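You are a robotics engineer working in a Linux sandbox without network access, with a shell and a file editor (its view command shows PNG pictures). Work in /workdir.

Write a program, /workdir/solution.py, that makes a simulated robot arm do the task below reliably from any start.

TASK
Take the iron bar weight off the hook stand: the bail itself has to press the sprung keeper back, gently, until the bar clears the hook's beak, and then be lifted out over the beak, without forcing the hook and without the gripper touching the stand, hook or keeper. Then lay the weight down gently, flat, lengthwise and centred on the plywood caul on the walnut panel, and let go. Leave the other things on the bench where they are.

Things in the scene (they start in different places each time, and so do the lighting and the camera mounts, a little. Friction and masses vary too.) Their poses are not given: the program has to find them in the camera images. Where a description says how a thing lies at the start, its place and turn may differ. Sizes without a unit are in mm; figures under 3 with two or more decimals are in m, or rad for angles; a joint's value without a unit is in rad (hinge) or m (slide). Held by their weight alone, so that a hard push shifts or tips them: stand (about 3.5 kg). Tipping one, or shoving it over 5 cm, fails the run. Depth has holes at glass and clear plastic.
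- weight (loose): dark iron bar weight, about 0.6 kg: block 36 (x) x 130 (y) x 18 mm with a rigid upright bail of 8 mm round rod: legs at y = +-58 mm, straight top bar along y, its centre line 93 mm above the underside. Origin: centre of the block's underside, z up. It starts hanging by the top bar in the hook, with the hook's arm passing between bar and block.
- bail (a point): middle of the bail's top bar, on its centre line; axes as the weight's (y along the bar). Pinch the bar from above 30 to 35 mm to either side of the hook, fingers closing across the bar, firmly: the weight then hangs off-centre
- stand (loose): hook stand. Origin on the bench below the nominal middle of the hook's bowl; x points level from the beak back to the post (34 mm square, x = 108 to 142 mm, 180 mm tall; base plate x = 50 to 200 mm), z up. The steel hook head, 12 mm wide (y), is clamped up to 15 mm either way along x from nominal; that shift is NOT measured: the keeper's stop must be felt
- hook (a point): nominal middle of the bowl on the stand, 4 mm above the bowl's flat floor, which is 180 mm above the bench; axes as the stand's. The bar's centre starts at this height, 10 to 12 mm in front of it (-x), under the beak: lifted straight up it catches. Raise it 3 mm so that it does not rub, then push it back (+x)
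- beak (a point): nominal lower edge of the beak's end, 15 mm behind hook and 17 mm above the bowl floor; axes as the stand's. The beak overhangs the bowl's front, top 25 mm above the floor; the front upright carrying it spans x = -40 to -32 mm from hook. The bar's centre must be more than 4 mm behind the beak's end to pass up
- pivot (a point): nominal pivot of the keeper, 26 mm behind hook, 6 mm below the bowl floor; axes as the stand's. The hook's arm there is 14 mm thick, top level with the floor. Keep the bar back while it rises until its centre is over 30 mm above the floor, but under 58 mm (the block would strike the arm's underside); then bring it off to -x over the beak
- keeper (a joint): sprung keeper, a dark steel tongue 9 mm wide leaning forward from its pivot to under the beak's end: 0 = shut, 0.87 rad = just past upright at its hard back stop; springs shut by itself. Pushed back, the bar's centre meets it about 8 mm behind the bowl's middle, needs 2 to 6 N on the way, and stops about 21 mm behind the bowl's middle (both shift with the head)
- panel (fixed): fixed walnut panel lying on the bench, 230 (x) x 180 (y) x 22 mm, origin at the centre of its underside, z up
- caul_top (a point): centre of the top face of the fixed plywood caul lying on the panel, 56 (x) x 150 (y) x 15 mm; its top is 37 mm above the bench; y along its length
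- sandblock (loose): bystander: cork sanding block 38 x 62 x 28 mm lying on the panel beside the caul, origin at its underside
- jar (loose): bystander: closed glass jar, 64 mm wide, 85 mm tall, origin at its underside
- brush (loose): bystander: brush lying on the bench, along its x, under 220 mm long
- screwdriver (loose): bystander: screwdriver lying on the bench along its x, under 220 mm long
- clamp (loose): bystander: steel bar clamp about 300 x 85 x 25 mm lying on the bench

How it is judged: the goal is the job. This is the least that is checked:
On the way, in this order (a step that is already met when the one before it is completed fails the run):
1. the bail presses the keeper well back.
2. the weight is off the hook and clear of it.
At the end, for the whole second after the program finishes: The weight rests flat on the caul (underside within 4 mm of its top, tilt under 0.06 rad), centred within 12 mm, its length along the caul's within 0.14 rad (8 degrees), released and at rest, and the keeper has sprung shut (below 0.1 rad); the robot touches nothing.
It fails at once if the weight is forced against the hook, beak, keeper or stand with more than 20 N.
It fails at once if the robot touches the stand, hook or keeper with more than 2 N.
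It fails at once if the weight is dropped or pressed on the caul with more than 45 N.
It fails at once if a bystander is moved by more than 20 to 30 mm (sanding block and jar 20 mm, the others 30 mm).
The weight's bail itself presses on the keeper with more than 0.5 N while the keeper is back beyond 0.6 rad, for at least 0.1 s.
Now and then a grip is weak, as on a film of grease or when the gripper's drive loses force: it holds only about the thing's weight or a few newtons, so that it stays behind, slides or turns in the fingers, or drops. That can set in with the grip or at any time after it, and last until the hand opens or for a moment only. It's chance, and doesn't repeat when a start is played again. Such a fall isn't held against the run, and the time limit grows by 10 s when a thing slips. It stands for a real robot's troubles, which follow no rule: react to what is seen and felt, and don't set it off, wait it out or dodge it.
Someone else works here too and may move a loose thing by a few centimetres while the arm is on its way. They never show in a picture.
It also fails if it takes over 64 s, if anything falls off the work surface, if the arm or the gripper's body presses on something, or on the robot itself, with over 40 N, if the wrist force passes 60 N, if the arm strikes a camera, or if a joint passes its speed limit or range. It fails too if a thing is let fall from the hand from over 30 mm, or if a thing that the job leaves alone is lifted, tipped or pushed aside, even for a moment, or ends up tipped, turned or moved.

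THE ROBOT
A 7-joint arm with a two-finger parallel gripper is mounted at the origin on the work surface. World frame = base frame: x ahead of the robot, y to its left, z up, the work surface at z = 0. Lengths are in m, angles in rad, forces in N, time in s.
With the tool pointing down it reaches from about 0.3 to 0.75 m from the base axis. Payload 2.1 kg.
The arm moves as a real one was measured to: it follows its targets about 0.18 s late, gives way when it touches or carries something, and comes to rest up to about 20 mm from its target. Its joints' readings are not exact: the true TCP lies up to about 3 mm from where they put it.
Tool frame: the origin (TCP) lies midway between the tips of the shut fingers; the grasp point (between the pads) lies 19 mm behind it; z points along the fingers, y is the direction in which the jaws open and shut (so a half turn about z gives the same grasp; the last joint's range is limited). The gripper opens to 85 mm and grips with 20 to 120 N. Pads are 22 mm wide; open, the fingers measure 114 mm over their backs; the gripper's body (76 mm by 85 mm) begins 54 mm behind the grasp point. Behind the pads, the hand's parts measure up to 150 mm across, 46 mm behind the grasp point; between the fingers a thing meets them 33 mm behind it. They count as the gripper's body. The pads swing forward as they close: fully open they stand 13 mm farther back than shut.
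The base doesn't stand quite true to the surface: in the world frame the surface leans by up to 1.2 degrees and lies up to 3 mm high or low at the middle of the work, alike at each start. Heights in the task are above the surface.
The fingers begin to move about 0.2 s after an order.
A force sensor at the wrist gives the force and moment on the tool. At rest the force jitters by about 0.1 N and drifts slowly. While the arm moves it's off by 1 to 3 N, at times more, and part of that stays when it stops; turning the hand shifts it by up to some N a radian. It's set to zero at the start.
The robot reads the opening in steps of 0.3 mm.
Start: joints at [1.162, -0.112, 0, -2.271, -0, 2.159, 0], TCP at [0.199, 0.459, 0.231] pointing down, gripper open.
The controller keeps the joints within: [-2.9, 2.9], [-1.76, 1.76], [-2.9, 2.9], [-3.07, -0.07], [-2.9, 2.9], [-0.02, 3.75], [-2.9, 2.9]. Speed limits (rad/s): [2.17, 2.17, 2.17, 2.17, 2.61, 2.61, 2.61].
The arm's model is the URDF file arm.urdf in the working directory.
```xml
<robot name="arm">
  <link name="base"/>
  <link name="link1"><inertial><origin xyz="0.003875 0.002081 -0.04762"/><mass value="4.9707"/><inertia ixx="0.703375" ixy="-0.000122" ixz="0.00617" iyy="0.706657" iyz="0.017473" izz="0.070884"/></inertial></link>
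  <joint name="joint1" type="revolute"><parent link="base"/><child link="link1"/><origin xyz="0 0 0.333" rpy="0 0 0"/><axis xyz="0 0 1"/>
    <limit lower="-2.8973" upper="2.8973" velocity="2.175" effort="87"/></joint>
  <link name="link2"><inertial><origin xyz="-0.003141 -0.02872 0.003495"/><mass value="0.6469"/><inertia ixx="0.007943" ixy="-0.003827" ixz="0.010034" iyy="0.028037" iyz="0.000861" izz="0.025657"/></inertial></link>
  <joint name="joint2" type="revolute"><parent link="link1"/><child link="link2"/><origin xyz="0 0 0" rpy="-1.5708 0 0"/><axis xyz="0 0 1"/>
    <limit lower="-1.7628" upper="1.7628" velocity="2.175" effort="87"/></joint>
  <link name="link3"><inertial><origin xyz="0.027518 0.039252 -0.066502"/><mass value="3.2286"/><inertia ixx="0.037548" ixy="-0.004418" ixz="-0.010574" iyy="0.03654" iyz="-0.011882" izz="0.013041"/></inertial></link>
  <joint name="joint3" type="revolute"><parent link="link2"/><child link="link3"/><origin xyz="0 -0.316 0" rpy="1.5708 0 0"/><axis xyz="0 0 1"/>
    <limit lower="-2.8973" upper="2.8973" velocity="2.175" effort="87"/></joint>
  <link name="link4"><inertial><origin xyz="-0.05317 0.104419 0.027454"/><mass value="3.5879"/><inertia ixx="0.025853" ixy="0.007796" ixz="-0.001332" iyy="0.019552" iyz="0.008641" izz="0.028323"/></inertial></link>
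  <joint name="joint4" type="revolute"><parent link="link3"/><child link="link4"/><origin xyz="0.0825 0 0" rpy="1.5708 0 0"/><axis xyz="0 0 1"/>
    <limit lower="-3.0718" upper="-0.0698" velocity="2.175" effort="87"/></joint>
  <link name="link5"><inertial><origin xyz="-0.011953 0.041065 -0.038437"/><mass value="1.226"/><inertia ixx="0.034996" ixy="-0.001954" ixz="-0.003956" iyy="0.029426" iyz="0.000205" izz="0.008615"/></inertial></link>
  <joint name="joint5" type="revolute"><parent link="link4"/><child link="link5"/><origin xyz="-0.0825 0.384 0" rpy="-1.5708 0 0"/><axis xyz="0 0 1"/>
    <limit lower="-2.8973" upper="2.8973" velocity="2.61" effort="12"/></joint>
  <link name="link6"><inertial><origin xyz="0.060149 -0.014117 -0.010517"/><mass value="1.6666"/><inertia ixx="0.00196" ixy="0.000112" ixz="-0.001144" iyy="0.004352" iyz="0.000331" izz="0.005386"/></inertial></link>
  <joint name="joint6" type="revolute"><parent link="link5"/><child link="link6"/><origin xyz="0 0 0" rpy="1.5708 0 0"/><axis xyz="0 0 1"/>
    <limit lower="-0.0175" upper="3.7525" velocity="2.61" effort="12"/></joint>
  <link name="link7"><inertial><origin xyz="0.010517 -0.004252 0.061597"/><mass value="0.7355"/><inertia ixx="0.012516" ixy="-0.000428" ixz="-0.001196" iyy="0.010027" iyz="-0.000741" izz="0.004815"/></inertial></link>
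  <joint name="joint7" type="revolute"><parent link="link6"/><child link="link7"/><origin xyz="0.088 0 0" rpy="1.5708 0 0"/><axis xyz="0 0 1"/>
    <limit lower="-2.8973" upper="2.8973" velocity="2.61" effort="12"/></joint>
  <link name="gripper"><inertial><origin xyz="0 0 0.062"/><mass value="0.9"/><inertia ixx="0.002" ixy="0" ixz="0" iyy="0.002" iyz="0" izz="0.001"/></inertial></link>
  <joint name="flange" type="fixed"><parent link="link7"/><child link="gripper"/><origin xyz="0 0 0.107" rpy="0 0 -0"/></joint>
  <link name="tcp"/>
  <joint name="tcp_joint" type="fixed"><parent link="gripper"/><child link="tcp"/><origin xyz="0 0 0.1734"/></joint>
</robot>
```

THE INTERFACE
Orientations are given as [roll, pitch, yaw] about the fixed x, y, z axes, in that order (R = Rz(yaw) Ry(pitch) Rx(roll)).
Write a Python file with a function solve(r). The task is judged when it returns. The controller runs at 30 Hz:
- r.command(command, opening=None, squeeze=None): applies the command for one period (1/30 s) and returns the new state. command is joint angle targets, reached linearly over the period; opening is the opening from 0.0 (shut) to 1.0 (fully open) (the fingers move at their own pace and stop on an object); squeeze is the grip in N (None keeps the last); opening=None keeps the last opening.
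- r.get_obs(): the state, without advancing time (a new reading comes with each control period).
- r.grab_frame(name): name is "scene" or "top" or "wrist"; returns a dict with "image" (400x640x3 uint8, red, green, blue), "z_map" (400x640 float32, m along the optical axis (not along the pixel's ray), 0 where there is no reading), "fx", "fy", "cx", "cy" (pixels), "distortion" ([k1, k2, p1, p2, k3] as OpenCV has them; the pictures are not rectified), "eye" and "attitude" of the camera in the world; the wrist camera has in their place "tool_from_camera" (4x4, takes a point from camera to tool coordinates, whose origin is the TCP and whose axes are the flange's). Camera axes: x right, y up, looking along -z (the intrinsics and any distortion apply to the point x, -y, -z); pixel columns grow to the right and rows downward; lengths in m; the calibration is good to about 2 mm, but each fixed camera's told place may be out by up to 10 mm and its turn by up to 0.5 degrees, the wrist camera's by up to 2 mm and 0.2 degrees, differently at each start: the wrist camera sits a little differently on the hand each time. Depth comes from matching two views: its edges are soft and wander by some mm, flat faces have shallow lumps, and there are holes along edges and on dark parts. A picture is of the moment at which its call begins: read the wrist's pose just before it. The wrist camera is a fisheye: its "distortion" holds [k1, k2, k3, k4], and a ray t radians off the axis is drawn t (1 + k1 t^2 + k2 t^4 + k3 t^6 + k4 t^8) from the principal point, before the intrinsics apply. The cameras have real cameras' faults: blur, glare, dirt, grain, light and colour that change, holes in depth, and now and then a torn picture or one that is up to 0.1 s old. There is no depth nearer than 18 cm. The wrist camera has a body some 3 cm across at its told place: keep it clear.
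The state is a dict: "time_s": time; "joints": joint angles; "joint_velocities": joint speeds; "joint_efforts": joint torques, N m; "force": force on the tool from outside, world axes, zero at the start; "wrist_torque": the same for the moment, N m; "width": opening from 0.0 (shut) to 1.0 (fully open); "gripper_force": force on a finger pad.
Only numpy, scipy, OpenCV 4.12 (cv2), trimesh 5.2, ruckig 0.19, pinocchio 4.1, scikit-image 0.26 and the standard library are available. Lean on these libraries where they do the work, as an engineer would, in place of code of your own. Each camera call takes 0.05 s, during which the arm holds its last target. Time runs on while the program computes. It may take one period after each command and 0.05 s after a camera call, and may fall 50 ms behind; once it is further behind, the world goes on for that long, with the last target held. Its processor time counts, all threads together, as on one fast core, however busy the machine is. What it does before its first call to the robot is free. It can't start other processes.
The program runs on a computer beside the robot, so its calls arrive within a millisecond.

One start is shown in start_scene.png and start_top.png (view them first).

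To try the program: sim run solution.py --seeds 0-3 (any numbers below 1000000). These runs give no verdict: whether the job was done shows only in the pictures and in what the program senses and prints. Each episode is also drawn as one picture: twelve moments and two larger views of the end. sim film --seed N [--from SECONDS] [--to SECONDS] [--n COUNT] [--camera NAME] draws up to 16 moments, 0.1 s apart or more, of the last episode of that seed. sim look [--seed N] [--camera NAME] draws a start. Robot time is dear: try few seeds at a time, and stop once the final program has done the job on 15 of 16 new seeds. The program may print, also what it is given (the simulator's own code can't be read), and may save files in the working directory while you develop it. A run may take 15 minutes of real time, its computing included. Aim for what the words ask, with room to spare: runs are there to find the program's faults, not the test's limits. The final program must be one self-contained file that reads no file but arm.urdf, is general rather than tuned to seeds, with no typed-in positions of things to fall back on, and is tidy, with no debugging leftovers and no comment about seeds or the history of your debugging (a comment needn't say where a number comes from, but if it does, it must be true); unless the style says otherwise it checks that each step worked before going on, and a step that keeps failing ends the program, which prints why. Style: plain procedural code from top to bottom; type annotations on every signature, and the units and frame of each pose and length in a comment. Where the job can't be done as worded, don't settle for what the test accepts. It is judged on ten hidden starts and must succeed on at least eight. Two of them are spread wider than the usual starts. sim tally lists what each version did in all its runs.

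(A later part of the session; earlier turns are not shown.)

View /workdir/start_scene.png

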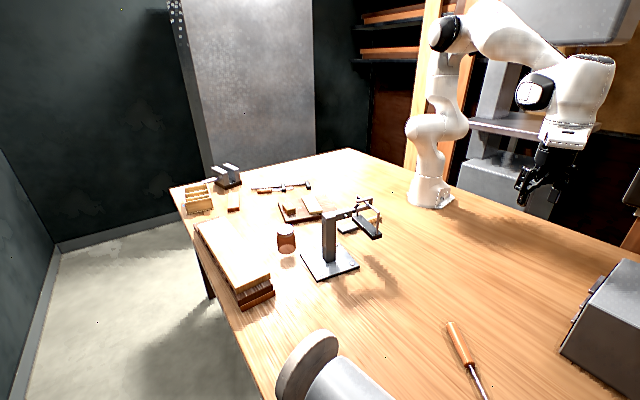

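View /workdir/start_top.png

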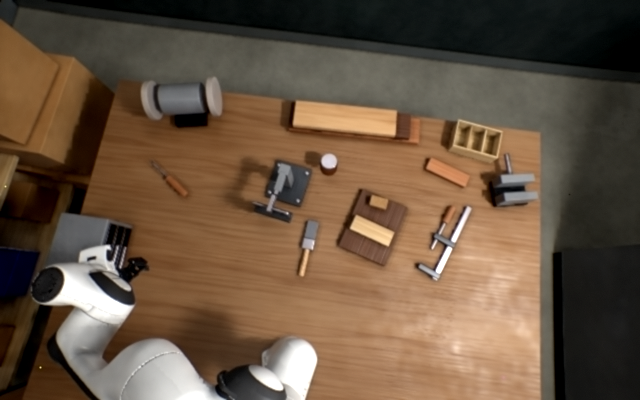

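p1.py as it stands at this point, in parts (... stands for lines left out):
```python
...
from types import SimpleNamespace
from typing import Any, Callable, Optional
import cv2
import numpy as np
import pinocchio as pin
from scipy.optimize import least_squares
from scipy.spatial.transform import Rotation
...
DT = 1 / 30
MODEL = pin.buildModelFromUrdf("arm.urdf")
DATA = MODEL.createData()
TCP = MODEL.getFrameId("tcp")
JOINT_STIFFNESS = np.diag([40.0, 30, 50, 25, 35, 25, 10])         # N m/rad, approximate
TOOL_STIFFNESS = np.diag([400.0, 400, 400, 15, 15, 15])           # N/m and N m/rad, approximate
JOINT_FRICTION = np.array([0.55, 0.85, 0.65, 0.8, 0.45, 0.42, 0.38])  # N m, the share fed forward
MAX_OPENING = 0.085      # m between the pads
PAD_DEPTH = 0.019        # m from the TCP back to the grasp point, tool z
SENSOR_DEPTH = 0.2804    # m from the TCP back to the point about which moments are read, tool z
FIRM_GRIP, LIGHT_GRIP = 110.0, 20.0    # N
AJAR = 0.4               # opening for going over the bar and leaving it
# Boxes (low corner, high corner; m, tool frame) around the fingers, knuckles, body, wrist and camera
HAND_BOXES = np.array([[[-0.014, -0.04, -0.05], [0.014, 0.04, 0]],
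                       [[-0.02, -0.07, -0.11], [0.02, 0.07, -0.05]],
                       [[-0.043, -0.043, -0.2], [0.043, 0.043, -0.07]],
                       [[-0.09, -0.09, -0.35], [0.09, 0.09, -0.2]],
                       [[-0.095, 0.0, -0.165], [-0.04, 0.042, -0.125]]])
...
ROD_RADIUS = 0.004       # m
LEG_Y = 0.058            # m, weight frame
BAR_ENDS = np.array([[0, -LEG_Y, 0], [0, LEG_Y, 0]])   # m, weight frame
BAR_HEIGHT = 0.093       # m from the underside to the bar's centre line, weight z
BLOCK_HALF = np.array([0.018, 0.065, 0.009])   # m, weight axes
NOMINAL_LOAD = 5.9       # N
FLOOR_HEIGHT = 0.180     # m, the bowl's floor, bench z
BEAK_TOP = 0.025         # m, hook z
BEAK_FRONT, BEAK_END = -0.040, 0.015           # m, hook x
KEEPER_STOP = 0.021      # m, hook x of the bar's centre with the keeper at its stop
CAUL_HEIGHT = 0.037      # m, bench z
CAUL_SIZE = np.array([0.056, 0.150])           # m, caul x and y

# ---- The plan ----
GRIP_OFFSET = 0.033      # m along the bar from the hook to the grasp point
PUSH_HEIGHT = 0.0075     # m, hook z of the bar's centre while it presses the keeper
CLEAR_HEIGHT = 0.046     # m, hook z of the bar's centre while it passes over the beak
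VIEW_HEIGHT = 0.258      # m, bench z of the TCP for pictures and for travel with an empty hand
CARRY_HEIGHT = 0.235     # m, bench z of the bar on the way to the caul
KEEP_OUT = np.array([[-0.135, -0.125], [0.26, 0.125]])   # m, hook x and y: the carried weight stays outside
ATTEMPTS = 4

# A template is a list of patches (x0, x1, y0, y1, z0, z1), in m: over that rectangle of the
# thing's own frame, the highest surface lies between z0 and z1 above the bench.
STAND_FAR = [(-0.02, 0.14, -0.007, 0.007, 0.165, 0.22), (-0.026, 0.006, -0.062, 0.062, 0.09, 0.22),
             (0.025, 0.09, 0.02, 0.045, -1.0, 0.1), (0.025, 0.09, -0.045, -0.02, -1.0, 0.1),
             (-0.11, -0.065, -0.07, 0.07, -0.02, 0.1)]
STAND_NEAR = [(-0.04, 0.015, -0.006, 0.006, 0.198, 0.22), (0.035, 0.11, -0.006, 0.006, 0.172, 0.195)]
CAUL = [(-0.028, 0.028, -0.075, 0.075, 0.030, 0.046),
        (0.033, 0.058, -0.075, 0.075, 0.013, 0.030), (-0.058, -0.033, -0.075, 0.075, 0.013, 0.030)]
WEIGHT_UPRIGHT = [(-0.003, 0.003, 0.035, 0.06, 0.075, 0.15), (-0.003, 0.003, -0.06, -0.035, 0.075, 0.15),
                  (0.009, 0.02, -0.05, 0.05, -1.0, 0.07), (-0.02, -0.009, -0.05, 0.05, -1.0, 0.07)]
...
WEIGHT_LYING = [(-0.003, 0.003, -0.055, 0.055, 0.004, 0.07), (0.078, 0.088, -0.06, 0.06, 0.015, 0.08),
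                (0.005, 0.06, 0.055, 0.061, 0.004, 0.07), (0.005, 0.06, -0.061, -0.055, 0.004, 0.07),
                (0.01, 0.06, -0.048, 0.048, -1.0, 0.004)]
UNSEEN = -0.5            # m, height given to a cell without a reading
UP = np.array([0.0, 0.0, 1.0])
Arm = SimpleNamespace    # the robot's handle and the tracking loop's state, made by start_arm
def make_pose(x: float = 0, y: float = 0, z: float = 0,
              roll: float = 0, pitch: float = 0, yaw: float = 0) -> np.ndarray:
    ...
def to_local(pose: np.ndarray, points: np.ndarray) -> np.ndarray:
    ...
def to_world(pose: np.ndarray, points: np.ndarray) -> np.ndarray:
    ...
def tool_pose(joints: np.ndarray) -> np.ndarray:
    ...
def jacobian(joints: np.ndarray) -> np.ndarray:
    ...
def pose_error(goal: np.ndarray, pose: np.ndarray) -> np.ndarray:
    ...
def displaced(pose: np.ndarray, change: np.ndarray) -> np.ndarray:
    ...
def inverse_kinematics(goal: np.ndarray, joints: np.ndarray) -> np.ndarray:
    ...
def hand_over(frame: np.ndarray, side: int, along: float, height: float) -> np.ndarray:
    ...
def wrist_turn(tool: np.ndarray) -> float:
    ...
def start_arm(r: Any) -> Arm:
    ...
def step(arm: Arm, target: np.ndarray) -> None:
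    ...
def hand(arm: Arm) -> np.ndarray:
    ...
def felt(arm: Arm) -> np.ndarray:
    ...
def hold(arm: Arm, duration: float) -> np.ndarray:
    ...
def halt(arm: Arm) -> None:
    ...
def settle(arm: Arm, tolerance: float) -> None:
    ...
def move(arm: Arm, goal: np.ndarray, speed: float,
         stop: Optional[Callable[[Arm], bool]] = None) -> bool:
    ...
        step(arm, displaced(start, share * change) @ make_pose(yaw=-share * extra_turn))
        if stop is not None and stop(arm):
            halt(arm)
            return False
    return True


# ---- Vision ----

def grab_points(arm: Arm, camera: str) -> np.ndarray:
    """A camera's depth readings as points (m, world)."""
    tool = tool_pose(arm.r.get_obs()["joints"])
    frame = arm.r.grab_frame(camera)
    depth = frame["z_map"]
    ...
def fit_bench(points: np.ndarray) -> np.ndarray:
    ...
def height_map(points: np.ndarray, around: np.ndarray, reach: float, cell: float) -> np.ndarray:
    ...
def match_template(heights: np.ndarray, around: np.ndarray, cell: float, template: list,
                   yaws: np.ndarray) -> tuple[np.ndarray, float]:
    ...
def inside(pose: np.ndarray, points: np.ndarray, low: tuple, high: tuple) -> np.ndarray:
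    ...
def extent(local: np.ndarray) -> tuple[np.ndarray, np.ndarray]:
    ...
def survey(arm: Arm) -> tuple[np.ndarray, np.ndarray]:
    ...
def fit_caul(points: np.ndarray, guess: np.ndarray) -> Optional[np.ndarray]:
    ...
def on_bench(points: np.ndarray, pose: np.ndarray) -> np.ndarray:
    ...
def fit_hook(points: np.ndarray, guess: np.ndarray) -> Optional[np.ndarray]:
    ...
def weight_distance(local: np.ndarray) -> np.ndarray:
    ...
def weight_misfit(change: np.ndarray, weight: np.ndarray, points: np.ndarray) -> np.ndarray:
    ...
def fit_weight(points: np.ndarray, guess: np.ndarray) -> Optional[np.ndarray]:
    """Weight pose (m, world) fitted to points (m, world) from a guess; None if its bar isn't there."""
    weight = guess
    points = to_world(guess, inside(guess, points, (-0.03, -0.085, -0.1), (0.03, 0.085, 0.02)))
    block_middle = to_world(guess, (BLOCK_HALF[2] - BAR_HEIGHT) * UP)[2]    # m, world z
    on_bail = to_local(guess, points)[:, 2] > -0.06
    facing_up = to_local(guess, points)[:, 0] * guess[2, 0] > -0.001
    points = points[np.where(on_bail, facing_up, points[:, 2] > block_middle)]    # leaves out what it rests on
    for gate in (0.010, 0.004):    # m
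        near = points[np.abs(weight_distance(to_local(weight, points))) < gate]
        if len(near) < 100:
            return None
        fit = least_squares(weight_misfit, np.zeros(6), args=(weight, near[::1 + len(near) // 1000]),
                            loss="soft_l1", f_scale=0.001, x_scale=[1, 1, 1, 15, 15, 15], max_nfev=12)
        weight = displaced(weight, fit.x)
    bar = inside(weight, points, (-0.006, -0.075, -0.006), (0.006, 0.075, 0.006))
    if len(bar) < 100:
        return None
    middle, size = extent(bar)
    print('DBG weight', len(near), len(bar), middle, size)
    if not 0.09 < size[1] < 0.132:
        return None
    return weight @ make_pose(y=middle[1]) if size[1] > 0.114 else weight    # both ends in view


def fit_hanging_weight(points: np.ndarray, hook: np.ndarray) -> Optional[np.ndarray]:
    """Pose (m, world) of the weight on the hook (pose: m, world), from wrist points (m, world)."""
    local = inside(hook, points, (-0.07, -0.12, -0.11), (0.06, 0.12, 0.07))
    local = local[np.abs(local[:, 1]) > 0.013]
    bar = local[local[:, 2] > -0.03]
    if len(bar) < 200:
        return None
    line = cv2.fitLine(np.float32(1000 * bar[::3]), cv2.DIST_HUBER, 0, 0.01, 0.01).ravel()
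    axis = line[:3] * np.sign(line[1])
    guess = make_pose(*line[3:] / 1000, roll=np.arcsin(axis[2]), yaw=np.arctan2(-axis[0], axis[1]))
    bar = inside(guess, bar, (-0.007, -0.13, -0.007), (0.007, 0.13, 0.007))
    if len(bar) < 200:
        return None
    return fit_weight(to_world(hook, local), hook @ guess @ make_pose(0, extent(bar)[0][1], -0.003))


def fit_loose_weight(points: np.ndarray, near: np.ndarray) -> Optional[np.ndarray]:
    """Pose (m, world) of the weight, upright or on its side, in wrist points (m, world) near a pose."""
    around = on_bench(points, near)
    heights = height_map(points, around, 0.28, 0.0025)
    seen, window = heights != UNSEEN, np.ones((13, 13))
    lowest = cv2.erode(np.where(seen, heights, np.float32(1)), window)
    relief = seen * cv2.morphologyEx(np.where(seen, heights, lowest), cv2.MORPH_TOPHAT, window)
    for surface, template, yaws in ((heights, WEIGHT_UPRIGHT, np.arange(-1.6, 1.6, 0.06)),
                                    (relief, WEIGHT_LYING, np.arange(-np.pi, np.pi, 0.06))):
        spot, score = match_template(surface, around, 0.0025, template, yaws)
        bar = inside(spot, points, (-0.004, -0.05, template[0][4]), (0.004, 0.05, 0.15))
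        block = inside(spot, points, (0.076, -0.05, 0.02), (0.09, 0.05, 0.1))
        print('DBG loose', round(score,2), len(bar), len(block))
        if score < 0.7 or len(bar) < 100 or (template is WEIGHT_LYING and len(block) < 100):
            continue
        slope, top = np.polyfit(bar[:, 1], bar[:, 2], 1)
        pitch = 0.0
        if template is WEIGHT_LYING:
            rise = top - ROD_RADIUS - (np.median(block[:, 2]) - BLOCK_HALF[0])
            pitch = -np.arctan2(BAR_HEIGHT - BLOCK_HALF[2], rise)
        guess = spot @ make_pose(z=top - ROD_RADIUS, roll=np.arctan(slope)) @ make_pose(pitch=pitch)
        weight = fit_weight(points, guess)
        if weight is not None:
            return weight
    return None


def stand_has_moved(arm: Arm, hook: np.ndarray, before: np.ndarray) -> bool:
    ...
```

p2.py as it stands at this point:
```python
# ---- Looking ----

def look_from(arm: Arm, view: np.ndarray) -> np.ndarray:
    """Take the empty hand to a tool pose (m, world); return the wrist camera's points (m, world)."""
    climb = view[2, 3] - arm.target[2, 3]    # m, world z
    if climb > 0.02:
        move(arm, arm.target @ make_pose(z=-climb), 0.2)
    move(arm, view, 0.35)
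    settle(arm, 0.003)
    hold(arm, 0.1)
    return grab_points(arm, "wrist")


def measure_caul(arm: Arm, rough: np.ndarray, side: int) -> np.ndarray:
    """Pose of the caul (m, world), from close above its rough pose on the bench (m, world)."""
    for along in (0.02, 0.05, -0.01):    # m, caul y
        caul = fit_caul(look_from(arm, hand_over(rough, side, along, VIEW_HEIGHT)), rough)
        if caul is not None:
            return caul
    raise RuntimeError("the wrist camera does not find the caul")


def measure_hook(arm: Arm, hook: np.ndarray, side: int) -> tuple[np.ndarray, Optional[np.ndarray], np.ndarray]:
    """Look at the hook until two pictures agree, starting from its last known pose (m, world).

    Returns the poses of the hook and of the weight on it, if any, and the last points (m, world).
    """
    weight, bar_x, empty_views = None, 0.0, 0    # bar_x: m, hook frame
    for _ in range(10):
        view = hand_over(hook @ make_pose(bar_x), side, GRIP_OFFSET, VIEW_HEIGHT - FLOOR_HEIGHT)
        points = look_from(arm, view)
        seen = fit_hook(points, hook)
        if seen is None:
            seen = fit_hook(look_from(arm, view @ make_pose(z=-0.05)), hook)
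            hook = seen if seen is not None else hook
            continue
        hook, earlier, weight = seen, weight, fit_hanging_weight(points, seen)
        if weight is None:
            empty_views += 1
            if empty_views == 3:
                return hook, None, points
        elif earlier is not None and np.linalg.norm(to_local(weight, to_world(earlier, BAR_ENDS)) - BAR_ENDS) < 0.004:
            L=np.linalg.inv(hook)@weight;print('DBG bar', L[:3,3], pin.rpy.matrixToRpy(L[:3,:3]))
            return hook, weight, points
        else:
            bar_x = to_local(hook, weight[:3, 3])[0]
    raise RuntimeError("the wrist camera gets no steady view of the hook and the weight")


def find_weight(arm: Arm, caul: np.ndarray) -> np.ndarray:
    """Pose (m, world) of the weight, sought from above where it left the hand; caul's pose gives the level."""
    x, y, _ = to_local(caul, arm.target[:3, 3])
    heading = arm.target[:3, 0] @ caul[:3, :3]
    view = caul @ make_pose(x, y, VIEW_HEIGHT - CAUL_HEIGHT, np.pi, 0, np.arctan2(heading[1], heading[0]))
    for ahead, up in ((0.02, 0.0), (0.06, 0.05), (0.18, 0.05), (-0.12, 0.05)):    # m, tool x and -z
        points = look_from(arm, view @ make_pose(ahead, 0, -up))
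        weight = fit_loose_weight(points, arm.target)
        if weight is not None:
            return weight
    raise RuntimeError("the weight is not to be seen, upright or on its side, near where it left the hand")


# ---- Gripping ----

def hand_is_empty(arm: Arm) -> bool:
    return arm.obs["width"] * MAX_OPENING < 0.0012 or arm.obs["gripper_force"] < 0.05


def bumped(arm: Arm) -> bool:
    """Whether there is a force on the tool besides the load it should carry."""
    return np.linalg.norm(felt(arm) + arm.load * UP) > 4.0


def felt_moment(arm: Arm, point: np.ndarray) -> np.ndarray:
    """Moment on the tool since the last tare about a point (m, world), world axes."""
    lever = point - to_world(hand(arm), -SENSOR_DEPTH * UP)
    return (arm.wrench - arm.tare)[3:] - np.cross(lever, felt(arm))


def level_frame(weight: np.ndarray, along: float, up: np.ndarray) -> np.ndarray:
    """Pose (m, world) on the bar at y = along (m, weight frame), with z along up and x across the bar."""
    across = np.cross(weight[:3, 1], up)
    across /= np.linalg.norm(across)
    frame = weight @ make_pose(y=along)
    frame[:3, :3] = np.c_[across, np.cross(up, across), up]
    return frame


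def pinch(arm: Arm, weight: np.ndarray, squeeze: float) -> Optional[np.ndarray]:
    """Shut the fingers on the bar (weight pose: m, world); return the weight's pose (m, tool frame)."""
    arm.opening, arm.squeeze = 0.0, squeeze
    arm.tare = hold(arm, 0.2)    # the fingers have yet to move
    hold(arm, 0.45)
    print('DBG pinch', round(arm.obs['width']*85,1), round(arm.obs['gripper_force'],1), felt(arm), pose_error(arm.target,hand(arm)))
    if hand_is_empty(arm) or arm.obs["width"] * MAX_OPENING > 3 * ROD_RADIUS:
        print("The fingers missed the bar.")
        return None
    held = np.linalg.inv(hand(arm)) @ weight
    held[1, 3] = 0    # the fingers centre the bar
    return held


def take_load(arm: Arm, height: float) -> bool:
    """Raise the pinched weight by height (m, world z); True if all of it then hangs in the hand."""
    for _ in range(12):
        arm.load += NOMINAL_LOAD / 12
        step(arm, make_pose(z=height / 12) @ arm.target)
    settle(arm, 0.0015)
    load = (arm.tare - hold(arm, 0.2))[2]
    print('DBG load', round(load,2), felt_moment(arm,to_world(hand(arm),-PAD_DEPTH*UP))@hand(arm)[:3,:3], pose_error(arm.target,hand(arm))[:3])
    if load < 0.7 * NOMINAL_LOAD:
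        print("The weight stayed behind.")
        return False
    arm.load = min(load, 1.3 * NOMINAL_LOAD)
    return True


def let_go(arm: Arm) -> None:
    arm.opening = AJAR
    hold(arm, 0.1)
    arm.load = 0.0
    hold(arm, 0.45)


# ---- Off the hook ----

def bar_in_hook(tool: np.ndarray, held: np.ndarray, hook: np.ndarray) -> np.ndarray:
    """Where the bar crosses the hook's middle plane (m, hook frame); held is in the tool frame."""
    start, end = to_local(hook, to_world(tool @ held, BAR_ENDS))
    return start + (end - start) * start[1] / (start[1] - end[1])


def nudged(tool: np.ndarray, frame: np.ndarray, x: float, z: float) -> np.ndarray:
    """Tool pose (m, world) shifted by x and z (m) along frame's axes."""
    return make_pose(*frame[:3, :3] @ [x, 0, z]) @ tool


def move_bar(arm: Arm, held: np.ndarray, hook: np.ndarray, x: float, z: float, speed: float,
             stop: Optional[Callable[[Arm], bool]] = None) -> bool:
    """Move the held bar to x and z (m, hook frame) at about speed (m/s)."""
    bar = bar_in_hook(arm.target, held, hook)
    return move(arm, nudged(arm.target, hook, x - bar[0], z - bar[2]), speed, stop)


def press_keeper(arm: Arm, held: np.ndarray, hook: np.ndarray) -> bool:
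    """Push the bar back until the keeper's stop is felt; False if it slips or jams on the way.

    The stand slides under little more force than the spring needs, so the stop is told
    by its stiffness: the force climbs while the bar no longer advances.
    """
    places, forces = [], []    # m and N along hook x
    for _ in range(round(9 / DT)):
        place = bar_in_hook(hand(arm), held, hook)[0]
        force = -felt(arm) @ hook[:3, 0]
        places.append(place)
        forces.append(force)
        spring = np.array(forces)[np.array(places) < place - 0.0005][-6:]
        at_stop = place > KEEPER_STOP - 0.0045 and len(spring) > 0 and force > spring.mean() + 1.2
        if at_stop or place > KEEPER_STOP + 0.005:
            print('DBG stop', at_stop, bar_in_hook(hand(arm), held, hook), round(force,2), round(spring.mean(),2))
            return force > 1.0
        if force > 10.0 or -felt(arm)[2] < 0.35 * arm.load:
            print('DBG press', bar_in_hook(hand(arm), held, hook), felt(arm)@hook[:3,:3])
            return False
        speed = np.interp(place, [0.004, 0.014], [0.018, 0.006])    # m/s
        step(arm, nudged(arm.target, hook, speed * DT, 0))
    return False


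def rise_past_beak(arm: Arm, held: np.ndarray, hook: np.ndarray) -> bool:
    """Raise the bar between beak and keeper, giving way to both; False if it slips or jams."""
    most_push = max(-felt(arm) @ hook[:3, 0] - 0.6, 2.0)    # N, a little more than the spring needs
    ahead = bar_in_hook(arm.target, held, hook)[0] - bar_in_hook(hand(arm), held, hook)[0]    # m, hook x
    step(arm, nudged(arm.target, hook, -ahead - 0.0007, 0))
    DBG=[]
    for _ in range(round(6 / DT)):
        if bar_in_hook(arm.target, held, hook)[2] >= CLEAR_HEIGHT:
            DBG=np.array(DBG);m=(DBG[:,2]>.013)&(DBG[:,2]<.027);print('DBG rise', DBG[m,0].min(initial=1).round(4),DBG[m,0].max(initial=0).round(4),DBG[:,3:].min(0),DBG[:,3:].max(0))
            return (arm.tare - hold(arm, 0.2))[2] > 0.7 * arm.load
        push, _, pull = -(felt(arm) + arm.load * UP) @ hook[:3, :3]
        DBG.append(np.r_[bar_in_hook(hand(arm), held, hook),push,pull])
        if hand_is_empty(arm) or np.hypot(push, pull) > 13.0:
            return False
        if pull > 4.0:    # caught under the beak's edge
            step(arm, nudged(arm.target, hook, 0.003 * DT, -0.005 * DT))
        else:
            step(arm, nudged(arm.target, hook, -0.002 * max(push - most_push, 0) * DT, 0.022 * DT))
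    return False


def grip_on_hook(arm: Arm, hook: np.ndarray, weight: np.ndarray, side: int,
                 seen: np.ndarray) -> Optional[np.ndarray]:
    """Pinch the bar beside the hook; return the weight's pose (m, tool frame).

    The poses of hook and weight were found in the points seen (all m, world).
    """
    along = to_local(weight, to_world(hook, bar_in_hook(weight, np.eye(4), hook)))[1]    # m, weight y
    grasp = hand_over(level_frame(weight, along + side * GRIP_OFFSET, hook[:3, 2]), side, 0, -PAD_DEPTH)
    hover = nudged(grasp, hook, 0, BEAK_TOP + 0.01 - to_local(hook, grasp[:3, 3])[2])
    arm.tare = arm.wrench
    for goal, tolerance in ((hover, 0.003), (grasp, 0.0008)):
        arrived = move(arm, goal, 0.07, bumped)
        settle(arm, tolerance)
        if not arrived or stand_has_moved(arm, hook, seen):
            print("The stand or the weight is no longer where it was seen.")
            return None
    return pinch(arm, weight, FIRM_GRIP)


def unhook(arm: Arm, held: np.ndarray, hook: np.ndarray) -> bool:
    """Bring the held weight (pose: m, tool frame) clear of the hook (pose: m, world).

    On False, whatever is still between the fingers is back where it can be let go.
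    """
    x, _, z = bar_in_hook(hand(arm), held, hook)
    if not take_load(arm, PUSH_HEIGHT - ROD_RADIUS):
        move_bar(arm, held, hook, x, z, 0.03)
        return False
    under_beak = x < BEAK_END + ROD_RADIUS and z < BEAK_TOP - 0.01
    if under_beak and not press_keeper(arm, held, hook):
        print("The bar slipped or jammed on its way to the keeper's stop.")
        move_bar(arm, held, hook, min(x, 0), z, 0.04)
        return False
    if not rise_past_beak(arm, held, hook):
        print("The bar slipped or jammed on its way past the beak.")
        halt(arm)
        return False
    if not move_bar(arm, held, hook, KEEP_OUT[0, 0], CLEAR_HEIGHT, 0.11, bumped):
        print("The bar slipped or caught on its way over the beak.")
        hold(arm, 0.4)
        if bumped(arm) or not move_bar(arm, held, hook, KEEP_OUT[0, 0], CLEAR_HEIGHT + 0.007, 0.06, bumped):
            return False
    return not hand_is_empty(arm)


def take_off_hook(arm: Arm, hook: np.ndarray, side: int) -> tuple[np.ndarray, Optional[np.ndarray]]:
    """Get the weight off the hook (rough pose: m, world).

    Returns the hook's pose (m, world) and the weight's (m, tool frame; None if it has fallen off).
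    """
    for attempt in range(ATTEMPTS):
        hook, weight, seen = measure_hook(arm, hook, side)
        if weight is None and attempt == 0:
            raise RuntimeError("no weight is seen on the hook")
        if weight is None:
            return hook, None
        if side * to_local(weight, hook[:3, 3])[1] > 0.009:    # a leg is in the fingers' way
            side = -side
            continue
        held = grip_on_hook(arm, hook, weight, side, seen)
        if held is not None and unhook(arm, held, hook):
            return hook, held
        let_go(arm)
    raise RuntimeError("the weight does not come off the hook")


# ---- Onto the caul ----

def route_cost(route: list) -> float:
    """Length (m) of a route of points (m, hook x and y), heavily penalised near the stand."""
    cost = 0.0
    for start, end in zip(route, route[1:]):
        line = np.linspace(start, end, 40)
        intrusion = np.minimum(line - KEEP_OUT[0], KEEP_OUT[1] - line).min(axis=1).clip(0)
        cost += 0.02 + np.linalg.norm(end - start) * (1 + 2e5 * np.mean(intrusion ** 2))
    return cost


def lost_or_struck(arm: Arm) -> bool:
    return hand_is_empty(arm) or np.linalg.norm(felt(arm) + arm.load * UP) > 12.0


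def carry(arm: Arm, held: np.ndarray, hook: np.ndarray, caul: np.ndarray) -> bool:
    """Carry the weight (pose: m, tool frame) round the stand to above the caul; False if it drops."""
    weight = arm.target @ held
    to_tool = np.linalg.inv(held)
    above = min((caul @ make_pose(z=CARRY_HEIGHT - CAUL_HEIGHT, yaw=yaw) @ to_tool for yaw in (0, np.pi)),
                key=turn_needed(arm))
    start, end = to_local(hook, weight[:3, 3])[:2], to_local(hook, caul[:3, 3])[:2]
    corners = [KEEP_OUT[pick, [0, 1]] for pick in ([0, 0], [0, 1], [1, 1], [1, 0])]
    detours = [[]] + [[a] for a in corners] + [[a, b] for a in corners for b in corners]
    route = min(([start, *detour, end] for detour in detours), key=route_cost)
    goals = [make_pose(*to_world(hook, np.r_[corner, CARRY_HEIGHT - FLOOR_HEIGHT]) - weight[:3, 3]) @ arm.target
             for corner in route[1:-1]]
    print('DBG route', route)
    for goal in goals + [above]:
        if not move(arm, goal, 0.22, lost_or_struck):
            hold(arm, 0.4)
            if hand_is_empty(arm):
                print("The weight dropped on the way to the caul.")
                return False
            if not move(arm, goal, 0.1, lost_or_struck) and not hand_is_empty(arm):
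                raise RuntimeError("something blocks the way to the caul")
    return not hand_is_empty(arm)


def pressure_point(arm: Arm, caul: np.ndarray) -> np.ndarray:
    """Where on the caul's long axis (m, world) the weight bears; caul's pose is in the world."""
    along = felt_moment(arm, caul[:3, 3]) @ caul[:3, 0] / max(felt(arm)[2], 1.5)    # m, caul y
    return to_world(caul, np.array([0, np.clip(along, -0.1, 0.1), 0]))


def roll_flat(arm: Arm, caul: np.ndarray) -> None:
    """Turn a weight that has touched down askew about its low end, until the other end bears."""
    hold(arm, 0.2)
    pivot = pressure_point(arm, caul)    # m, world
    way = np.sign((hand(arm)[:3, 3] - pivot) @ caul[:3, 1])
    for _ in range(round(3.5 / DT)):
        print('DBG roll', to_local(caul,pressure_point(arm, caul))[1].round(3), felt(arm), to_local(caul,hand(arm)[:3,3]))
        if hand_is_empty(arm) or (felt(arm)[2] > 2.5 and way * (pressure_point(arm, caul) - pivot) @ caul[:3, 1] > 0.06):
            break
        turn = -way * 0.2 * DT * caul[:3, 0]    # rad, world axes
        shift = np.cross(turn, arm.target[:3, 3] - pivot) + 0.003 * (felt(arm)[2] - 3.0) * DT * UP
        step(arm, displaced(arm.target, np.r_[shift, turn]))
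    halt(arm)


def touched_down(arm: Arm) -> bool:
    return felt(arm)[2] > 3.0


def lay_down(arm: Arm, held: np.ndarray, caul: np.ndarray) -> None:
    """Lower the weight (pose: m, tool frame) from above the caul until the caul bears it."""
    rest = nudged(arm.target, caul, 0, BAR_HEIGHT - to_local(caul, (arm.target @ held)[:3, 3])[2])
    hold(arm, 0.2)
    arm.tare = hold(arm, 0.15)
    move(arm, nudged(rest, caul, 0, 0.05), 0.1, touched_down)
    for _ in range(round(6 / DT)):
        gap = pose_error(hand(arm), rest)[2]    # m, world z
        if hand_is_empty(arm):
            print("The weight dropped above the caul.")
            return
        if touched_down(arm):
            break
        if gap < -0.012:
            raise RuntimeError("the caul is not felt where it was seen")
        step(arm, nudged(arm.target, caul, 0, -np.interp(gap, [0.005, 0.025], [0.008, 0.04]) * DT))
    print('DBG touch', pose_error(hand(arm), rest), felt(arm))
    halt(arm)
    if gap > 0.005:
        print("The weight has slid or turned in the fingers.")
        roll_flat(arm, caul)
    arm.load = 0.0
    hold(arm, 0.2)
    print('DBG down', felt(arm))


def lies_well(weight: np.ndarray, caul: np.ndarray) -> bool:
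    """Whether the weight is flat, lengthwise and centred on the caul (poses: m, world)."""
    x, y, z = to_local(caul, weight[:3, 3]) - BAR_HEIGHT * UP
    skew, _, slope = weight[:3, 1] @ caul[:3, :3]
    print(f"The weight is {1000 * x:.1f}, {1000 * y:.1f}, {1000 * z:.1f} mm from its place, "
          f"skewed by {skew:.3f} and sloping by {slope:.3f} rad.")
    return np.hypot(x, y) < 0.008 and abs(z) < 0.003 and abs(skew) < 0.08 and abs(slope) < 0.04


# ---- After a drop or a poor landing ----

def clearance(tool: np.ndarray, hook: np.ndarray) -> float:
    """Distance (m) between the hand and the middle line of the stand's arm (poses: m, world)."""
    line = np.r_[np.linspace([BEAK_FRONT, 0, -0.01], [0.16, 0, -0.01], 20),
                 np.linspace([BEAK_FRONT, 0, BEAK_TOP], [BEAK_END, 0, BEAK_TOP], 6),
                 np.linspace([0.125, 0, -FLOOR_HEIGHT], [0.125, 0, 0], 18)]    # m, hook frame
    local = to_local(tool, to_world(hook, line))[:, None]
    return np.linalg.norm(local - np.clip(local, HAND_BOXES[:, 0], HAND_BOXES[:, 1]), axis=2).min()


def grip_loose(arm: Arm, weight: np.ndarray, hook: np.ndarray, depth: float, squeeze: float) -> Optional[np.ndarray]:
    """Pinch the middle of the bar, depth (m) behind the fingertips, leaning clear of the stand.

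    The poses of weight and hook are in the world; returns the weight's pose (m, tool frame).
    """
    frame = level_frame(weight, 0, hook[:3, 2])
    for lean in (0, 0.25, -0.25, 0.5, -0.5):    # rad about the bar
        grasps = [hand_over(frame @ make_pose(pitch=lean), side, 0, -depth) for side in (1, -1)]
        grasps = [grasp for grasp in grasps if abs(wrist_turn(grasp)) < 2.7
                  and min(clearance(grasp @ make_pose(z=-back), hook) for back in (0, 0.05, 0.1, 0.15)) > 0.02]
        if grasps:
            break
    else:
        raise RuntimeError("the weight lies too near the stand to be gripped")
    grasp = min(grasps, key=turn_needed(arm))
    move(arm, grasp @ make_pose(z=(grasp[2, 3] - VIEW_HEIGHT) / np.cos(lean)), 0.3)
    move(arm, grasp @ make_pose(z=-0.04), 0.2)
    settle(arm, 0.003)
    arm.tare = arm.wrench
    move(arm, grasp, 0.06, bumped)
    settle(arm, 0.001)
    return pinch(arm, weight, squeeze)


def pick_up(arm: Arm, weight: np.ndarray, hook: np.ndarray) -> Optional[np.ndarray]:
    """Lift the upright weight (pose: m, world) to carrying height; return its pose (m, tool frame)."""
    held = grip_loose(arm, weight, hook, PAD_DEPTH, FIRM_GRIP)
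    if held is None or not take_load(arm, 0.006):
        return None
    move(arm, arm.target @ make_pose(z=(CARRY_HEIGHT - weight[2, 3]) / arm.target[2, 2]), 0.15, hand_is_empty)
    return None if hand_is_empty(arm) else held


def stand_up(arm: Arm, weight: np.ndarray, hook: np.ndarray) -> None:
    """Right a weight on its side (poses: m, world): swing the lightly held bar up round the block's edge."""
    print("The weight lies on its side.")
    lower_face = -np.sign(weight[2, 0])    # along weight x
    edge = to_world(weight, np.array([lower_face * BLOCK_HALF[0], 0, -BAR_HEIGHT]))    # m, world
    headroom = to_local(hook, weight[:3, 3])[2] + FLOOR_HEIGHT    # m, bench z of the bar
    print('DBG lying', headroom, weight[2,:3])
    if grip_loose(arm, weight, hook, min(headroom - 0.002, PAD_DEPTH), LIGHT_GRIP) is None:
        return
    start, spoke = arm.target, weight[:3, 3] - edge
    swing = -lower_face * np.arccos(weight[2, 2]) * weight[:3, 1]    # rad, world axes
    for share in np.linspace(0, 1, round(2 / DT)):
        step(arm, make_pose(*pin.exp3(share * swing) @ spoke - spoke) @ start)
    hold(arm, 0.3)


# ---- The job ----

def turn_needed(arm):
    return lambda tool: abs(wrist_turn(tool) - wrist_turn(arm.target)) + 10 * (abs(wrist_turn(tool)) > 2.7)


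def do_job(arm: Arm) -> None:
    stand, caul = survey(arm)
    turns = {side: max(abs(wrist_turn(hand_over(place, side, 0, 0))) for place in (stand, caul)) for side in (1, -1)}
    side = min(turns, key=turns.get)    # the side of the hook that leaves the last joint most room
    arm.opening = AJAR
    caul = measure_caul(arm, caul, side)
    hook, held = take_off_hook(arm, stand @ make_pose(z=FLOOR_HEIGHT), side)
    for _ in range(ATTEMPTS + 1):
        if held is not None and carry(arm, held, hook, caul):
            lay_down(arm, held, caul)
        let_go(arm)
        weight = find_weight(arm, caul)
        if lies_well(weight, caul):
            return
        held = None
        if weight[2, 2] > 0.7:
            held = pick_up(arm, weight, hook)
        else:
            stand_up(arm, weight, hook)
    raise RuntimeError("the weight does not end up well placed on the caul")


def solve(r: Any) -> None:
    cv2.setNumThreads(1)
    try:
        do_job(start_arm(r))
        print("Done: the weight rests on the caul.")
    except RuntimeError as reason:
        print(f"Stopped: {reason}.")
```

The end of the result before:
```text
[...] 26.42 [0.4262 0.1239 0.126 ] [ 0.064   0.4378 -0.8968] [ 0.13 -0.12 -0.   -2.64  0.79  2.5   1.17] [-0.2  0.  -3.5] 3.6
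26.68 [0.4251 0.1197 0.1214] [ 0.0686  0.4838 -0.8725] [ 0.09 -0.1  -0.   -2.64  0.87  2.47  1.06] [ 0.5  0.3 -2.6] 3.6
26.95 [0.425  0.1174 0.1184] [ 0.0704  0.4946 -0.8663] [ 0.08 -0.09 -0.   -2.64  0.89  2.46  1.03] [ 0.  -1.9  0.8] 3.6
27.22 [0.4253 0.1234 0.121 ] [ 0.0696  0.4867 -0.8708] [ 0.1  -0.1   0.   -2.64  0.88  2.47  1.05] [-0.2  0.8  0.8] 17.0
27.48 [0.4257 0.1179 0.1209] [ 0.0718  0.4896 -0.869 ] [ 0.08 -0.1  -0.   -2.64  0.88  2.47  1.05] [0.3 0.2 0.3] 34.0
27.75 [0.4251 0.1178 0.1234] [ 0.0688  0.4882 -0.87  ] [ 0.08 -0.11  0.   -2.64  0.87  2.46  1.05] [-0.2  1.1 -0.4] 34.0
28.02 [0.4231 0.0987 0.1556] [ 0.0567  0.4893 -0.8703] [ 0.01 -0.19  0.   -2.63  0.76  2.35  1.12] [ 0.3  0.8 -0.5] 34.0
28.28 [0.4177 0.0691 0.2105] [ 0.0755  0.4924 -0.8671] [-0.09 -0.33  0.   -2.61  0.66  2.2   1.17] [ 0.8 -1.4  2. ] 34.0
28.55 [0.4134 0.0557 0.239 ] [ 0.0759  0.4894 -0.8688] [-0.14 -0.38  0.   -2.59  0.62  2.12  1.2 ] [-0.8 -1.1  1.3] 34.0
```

```bash
cd /workdir; python3 - <<'E'
s=open('p1.py').read()
a=s.index("def move(");b=s.index("# ---- Vision")
s=s[:a]+'''def between(start: np.ndarray, goal: np.ndarray, share: float) -> np.ndarray:
    """Tool pose a share of the way from start to goal (all m, world)."""
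    change = pose_error(goal, start)
    twist = wrist_turn(goal) - wrist_turn(start)
    extra_turn = 0.0
    if abs(wrist_turn(displaced(start, change / 2)) - wrist_turn(start) - twist / 2) > np.pi / 2:
        extra_turn = 2 * np.pi * np.sign(twist)    # the short way round passes the last joint's limit
    return displaced(start, share * change) @ make_pose(yaw=share * extra_turn)


def move(arm: Arm, goal: np.ndarray, speed: float, stop: Optional[Callable[[Arm], bool]] = None) -> bool:
    """Go straight to a tool pose (m, world) at about speed (m/s); False if stop cut it short."""
    start = arm.target
    path = [arm.wanted[-1]]
    for share in np.arange(1, 13) / 12:
        path.append(inverse_kinematics(between(start, goal, share), path[-1]))
    joint_time = 12 * (np.abs(np.diff(path, axis=0)) / (0.45 * MODEL.velocityLimit)).max()
    count = round((0.3 + max(np.linalg.norm(goal[:3, 3] - start[:3, 3]) / speed, joint_time)) / DT)
    for elapsed in np.arange(1, count + 1) / count:
        step(arm, between(start, goal, elapsed ** 2 * (3 - 2 * elapsed)))
        if stop is not None and stop(arm):
            halt(arm)
            return False
    return True


'''+s[b:]
a=s.index("def fit_hanging_weight");b=s.index("def fit_loose_weight")
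s=s[:a]+'''def fit_hanging_weight(points: np.ndarray, hook: np.ndarray) -> Optional[np.ndarray]:
    """Pose (m, world) of the weight on the hook (pose: m, world), from wrist points (m, world)."""
    local = inside(hook, points, (-0.075, -0.13, -0.13), (0.095, 0.13, 0.07))
    local = local[np.abs(local[:, 1]) > np.where(local[:, 0] < 0.03, 0.013, 0.023)]    # leaves out the stand
    rods = local[local[:, 2] > -0.04]
    if len(rods) < 200:
        return None
    dx, dy, x, y = cv2.fitLine(np.float32(1000 * rods[:, :2]), cv2.DIST_HUBER, 0, 0.01, 0.01).ravel()
    if abs(dy) < 0.5:
        return None
    points = to_world(hook, local)
    bail = hook @ make_pose((x - y * dx / dy) / 1000, yaw=-np.arctan(dx / dy))    # m, world: its plane is x = 0
    rods = inside(bail, points, (-0.007, -0.13, -0.04), (0.007, 0.13, 0.07))
    if len(rods) < 200:
        return None
    slope, top = np.polyfit(rods[:, 1], rods[:, 2], 1)
    if np.median(np.abs(top + slope * rods[:, 1] - rods[:, 2])) < 0.002:
        middle = extent(rods)[0][1]
        return fit_weight(points, bail @ make_pose(0, middle, top + slope * middle - 0.003, np.arctan(slope)))
    # After a slip it may hang by a corner of the bail, the bar down one side and a leg down the other.
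    apex = np.median(rods[:, 2] + np.abs(rods[:, 1])) - ROD_RADIUS    # m, hook z
    fits = [fit_weight(points, bail @ make_pose(z=apex, roll=roll) @ make_pose(y=-np.sign(roll) * LEG_Y))
            for roll in (-0.75, -0.5, 0.5, 0.75)]
    return max((fit for fit in fits if fit is not None), default=None,
               key=lambda fit: np.sum(np.abs(weight_distance(to_local(fit, points))) < 0.0015))


'''+s[b:]
s=s.replace("if not 0.09 < size[1] < 0.132","if not 0.07 < size[1] < 0.132")
s=s.replace("SENSOR_DEPTH = 0.2804    # m from the TCP back to the point about which moments are read, tool z\n","").replace("CARRY_HEIGHT = 0.235","CARRY_HEIGHT = 0.245")
open('p1.py','w').write(s)

s=open('p2.py').read()
a=s.index("def felt_moment");b=s.index("def level_frame")
s=s[:a]+'''def snagged(arm: Arm) -> bool:
    """Whether something holds the load down."""
    return -felt(arm)[2] > arm.load + 4.0


def unloaded(arm: Arm) -> bool:
    """Whether most of the load has left the hand."""
    return -felt(arm)[2] < 0.35 * arm.load


'''+s[b:]
s=s.replace("felt_moment(arm,to_world(hand(arm),-PAD_DEPTH*UP))","(arm.wrench-arm.tare)[3:]")
s=s.replace("or -felt(arm)[2] < 0.35 * arm.load:","or unloaded(arm):").replace("if pull > 4.0:","if snagged(arm):")
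s=s.replace("if load < 0.7 * NOMINAL_LOAD","if load < 0.65 * NOMINAL_LOAD")
s=s.replace('''def grip_on_hook(''','''def pass_over_beak(arm: Arm, held: np.ndarray, hook: np.ndarray) -> bool:
    """Bring the raised bar off to -x; a bar that has sagged in the fingers and meets the beak goes higher."""
    for height in CLEAR_HEIGHT + 0.012 * np.arange(4):    # m, hook z
        x = bar_in_hook(arm.target, held, hook)[0]
        if (move_bar(arm, held, hook, min(x, BEAK_END - 0.004), height, 0.02, bumped)
                and move_bar(arm, held, hook, KEEP_OUT[0, 0], height, 0.11, bumped)):
            return not hand_is_empty(arm)
        print('DBG bump', bar_in_hook(arm.target, held, hook), felt(arm)@hook[:3,:3])
        hold(arm, 0.2)
        x = bar_in_hook(arm.target, held, hook)[0]
        if hand_is_empty(arm) or not move_bar(arm, held, hook, x + 0.003, height + 0.012, 0.03, snagged):
            return False
    return False


def hang_point(weight: np.ndarray, hook: np.ndarray) -> float:
    """Where along its bar (m, weight y) the weight hangs on the hook (poses: m, world)."""
    return to_local(weight, to_world(hook, bar_in_hook(weight, np.eye(4), hook)))[1]


def grip_on_hook(''')
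s=s.replace('''    along = to_local(weight, to_world(hook, bar_in_hook(weight, np.eye(4), hook)))[1]    # m, weight y
    grasp = hand_over(level_frame(weight, along + side * GRIP_OFFSET, hook[:3, 2]), side, 0, -PAD_DEPTH)
''','''    along = hang_point(weight, hook) + side * GRIP_OFFSET / (weight[:3, 1] @ hook[:3, 1])    # m, weight y
    up = hook[:3, 2] - 0.5 * (weight[:3, 1] @ hook[:3, 2]) * weight[:3, 1]    # leans halfway with a sloping bar
    grasp = hand_over(level_frame(weight, along, up / np.linalg.norm(up)), side, 0, -PAD_DEPTH)
''')
s=s.replace("if side * to_local(weight, hook[:3, 3])[1] > 0.009:","if side * hang_point(weight, hook) > 0.008:")
a=s.index("    if not rise_past_beak");b=s.index("def take_off_hook")
s=s[:a]+'''    if rise_past_beak(arm, held, hook) and pass_over_beak(arm, held, hook):
        return True
    print("The bar slipped or jammed on its way past the beak.")
    halt(arm)
    x = bar_in_hook(arm.target, held, hook)[0]
    if not hand_is_empty(arm):
        move_bar(arm, held, hook, x, ROD_RADIUS, 0.025, unloaded)
    return False


'''+s[b:]
a=s.index("def pressure_point");b=s.index("def lies_well")
s=s[:a]+'''def touched_down(arm: Arm) -> bool:
    return felt(arm)[2] > 3.0


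def lower_to_touch(arm: Arm, rest: np.ndarray, free_to: float) -> float:
    """Lower the weight until it touches; return the tool's height (m, world z) above rest.

    rest is the tool's expected pose then (m, world); the way is clear to free_to (m) above it.
    """
    move(arm, make_pose(z=free_to) @ rest, 0.1, hand_is_empty)
    hold(arm, 0.25)
    arm.tare = hold(arm, 0.15)
    for _ in range(round(6 / DT)):
        gap = pose_error(hand(arm), rest)[2]
        if touched_down(arm) or hand_is_empty(arm):
            halt(arm)
            print('DBG touch', pose_error(hand(arm), rest), felt(arm))
            if (hold(arm, 0.15) - arm.tare)[2] > 1.5 or hand_is_empty(arm):
                return gap
        if gap < -0.012:
            break
        step(arm, make_pose(z=-np.interp(gap, [0.005, 0.025], [0.008, 0.035]) * DT) @ arm.target)
    raise RuntimeError("the caul is not felt where it was seen")


def lay_down(arm: Arm, held: np.ndarray, caul: np.ndarray) -> None:
    """Lower the weight (pose: m, tool frame) from above the caul (pose: m, world) until the caul bears it."""
    rest = nudged(arm.target, caul, 0, BAR_HEIGHT - to_local(caul, (arm.target @ held)[:3, 3])[2])
    gap = lower_to_touch(arm, rest, 0.055)
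    if gap > 0.006 and not hand_is_empty(arm) and abs(held[0, 3]) > 0.015:
        print("The weight has turned in the fingers: levelling it.")
        droop = np.sign(held[0, 3]) * min(gap / (BLOCK_HALF[1] + abs(held[0, 3])), 0.5)    # rad about tool y
        rest = rest @ make_pose(z=-PAD_DEPTH) @ make_pose(pitch=droop) @ make_pose(z=PAD_DEPTH)
        move(arm, make_pose(z=0.008) @ arm.target, 0.05)
        move(arm, make_pose(z=gap + 0.012) @ rest, 0.008)
        lower_to_touch(arm, rest, min(gap + 0.012, 0.035))
        arm.squeeze = LIGHT_GRIP    # lets it swivel flat
        for _ in range(round(2 / DT)):
            if felt(arm)[2] > arm.load + 2.0 or pose_error(hand(arm), rest)[2] < -0.003:
                break
            step(arm, make_pose(z=-0.008 * DT) @ arm.target)
        halt(arm)
        print('DBG swivel', pose_error(hand(arm), rest), felt(arm))
    if hand_is_empty(arm):
        print("The weight dropped above the caul.")
    arm.load = 0.0
    hold(arm, 0.1)


'''+s[b:]
open('p2.py','w').write(s)
E
cat > t3.py <<'E'
import pickle,glob,time
exec(open('p1.py').read());np.set_printoptions(precision=3,suppress=True,linewidth=170)
class R:
    def get_obs(s): return dict(joints=s.f['q'])
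    def grab_frame(s,n): return s.f
r=R();arm=Arm(r=r,rays={})
for t,ii in((45861,(2,6,7,8,9)),(69254,(3,6,7,8,10))):
    d=pickle.load(open(f'data/r_{t}.pkl','rb'));r.f=d['fr'][0];st,_=survey(arm)
    for i in ii:
        r.f=d['fr'][i];t0=time.process_time();P=grab_points(arm,'wrist');h=fit_hook(P,st);w=fit_hanging_weight(P,h)
        if w is None: print(i,None);continue
        L=np.linalg.inv(h)@w;print(i,L[:3,3],pin.rpy.matrixToRpy(L[:3,:3]),time.process_time()-t0)
for fn in glob.glob('data/r_*.pkl'):
    d=pickle.load(open(fn,'rb'));T=np.array([o['time_s'] for _,o in d['log']]);W=np.array([np.r_[o['force'],o['wrist_torque']] for _,o in d['log']])
    for (a,s),(b,s2) in zip(d['said'],d['said'][1:]):
        if s=='DBG pinch' and s2=='DBG load':
            Rr=tool_pose(d['log'][np.searchsorted(T,b)][1]['joints'])[:3,:3];w=W[(T>b-.2)&(T<=b)].mean(0)-W[(T>a-.66)&(T<a-.45)].mean(0);print(fn,w[:3]@Rr,w[3:]@Rr,round((w[3:]@Rr)[1]/(w[:3]@Rr)[2],4))
E
OMP_NUM_THREADS=1 python3 t3.py | grep -v DBG
```

```text
2 [-0.015  0.     0.004] [-0.     0.007 -0.009] 0.3022188349999999
6 None
7 [ 0.038  0.046 -0.022] [-0.585 -0.007  0.005] 0.28318954799999974
8 [ 0.037  0.046 -0.022] [-0.586  0.038  0.008] 0.28531094099999965
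9 [ 0.037  0.046 -0.022] [-0.583  0.024  0.01 ] 0.2316062750000003
3 [-0.024 -0.001  0.004] [0.005 0.005 0.023] 0.12095980600000011
6 [ 0.027 -0.004  0.004] [ 0.271 -0.018  0.335] 0.06644363199999992
7 [ 0.027 -0.004  0.004] [ 0.193 -0.028  0.354] 0.06984438000000015
8 [ 0.027 -0.005  0.004] [0.18  0.002 0.366] 0.09025665699999985
10 [ 0.028 -0.003  0.004] [0.004 0.036 0.41 ] 0.07680509299999994
data/r_97127.pkl [ 0.02  -0.102  5.081] [-0.005  0.149  0.01 ] 0.0293
data/r_27597.pkl [0.295 0.069 6.506] [0.005 0.204 0.008] 0.0313
data/r_27597.pkl [0.004 0.15  6.803] [-0.005  0.013  0.002] 0.002
data/r_40564.pkl [-0.152  0.046  6.4  ] [-0.02   0.184  0.01 ] 0.0288
data/r_40564.pkl [-0.302  0.36   3.083] [-0.126 -0.018 -0.008] -0.0059
data/r_40564.pkl [0.064 0.902 6.682] [-0.276  0.197 -0.026] 0.0295
data/r_37956.pkl [-0.057  0.084  5.813] [-0.011  0.171  0.008] 0.0295
data/r_52518.pkl [ 0.16  -0.176  6.411] [-0.005  0.179 -0.001] 0.0279
data/r_26886.pkl [0.097 0.139 6.654] [-0.01   0.226  0.011] 0.034
data/r_74749.pkl [-0.152  0.048  4.985] [-0.007  0.158 -0.003] 0.0316
data/r_53223.pkl [-0.075  0.06   4.875] [0.013 0.147 0.003] 0.0302
data/r_69254.pkl [ 0.191 -0.246  5.543] [-0.014  0.172  0.008] 0.0311
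data/r_69254.pkl [ 0.072 -0.015  5.672] [ 0.009  0.171 -0.007] 0.0302
data/r_45861.pkl [-0.102  0.098  5.411] [-0.014  0.198  0.004] 0.0366
data/r_4865.pkl [ 0.07  -0.016  6.153] [-0.016  0.209  0.   ] 0.034
data/r_4865.pkl [0.215 0.163 6.286] [-0.015  0.026 -0.001] 0.0042
data/r_18003.pkl [ 0.051 -0.29   5.841] [0.06  0.15  0.016] 0.0258
data/r_18003.pkl [-0.062  0.068  7.042] [ 0.003  0.016 -0.004] 0.0023
data/r_78529.pkl [-0.148 -0.087  6.137] [ 0.002  0.198 -0.005] 0.0323
data/r_99789.pkl [-0.132  0.016  5.427] [-0.018  0.153 -0.016] 0.0282
```

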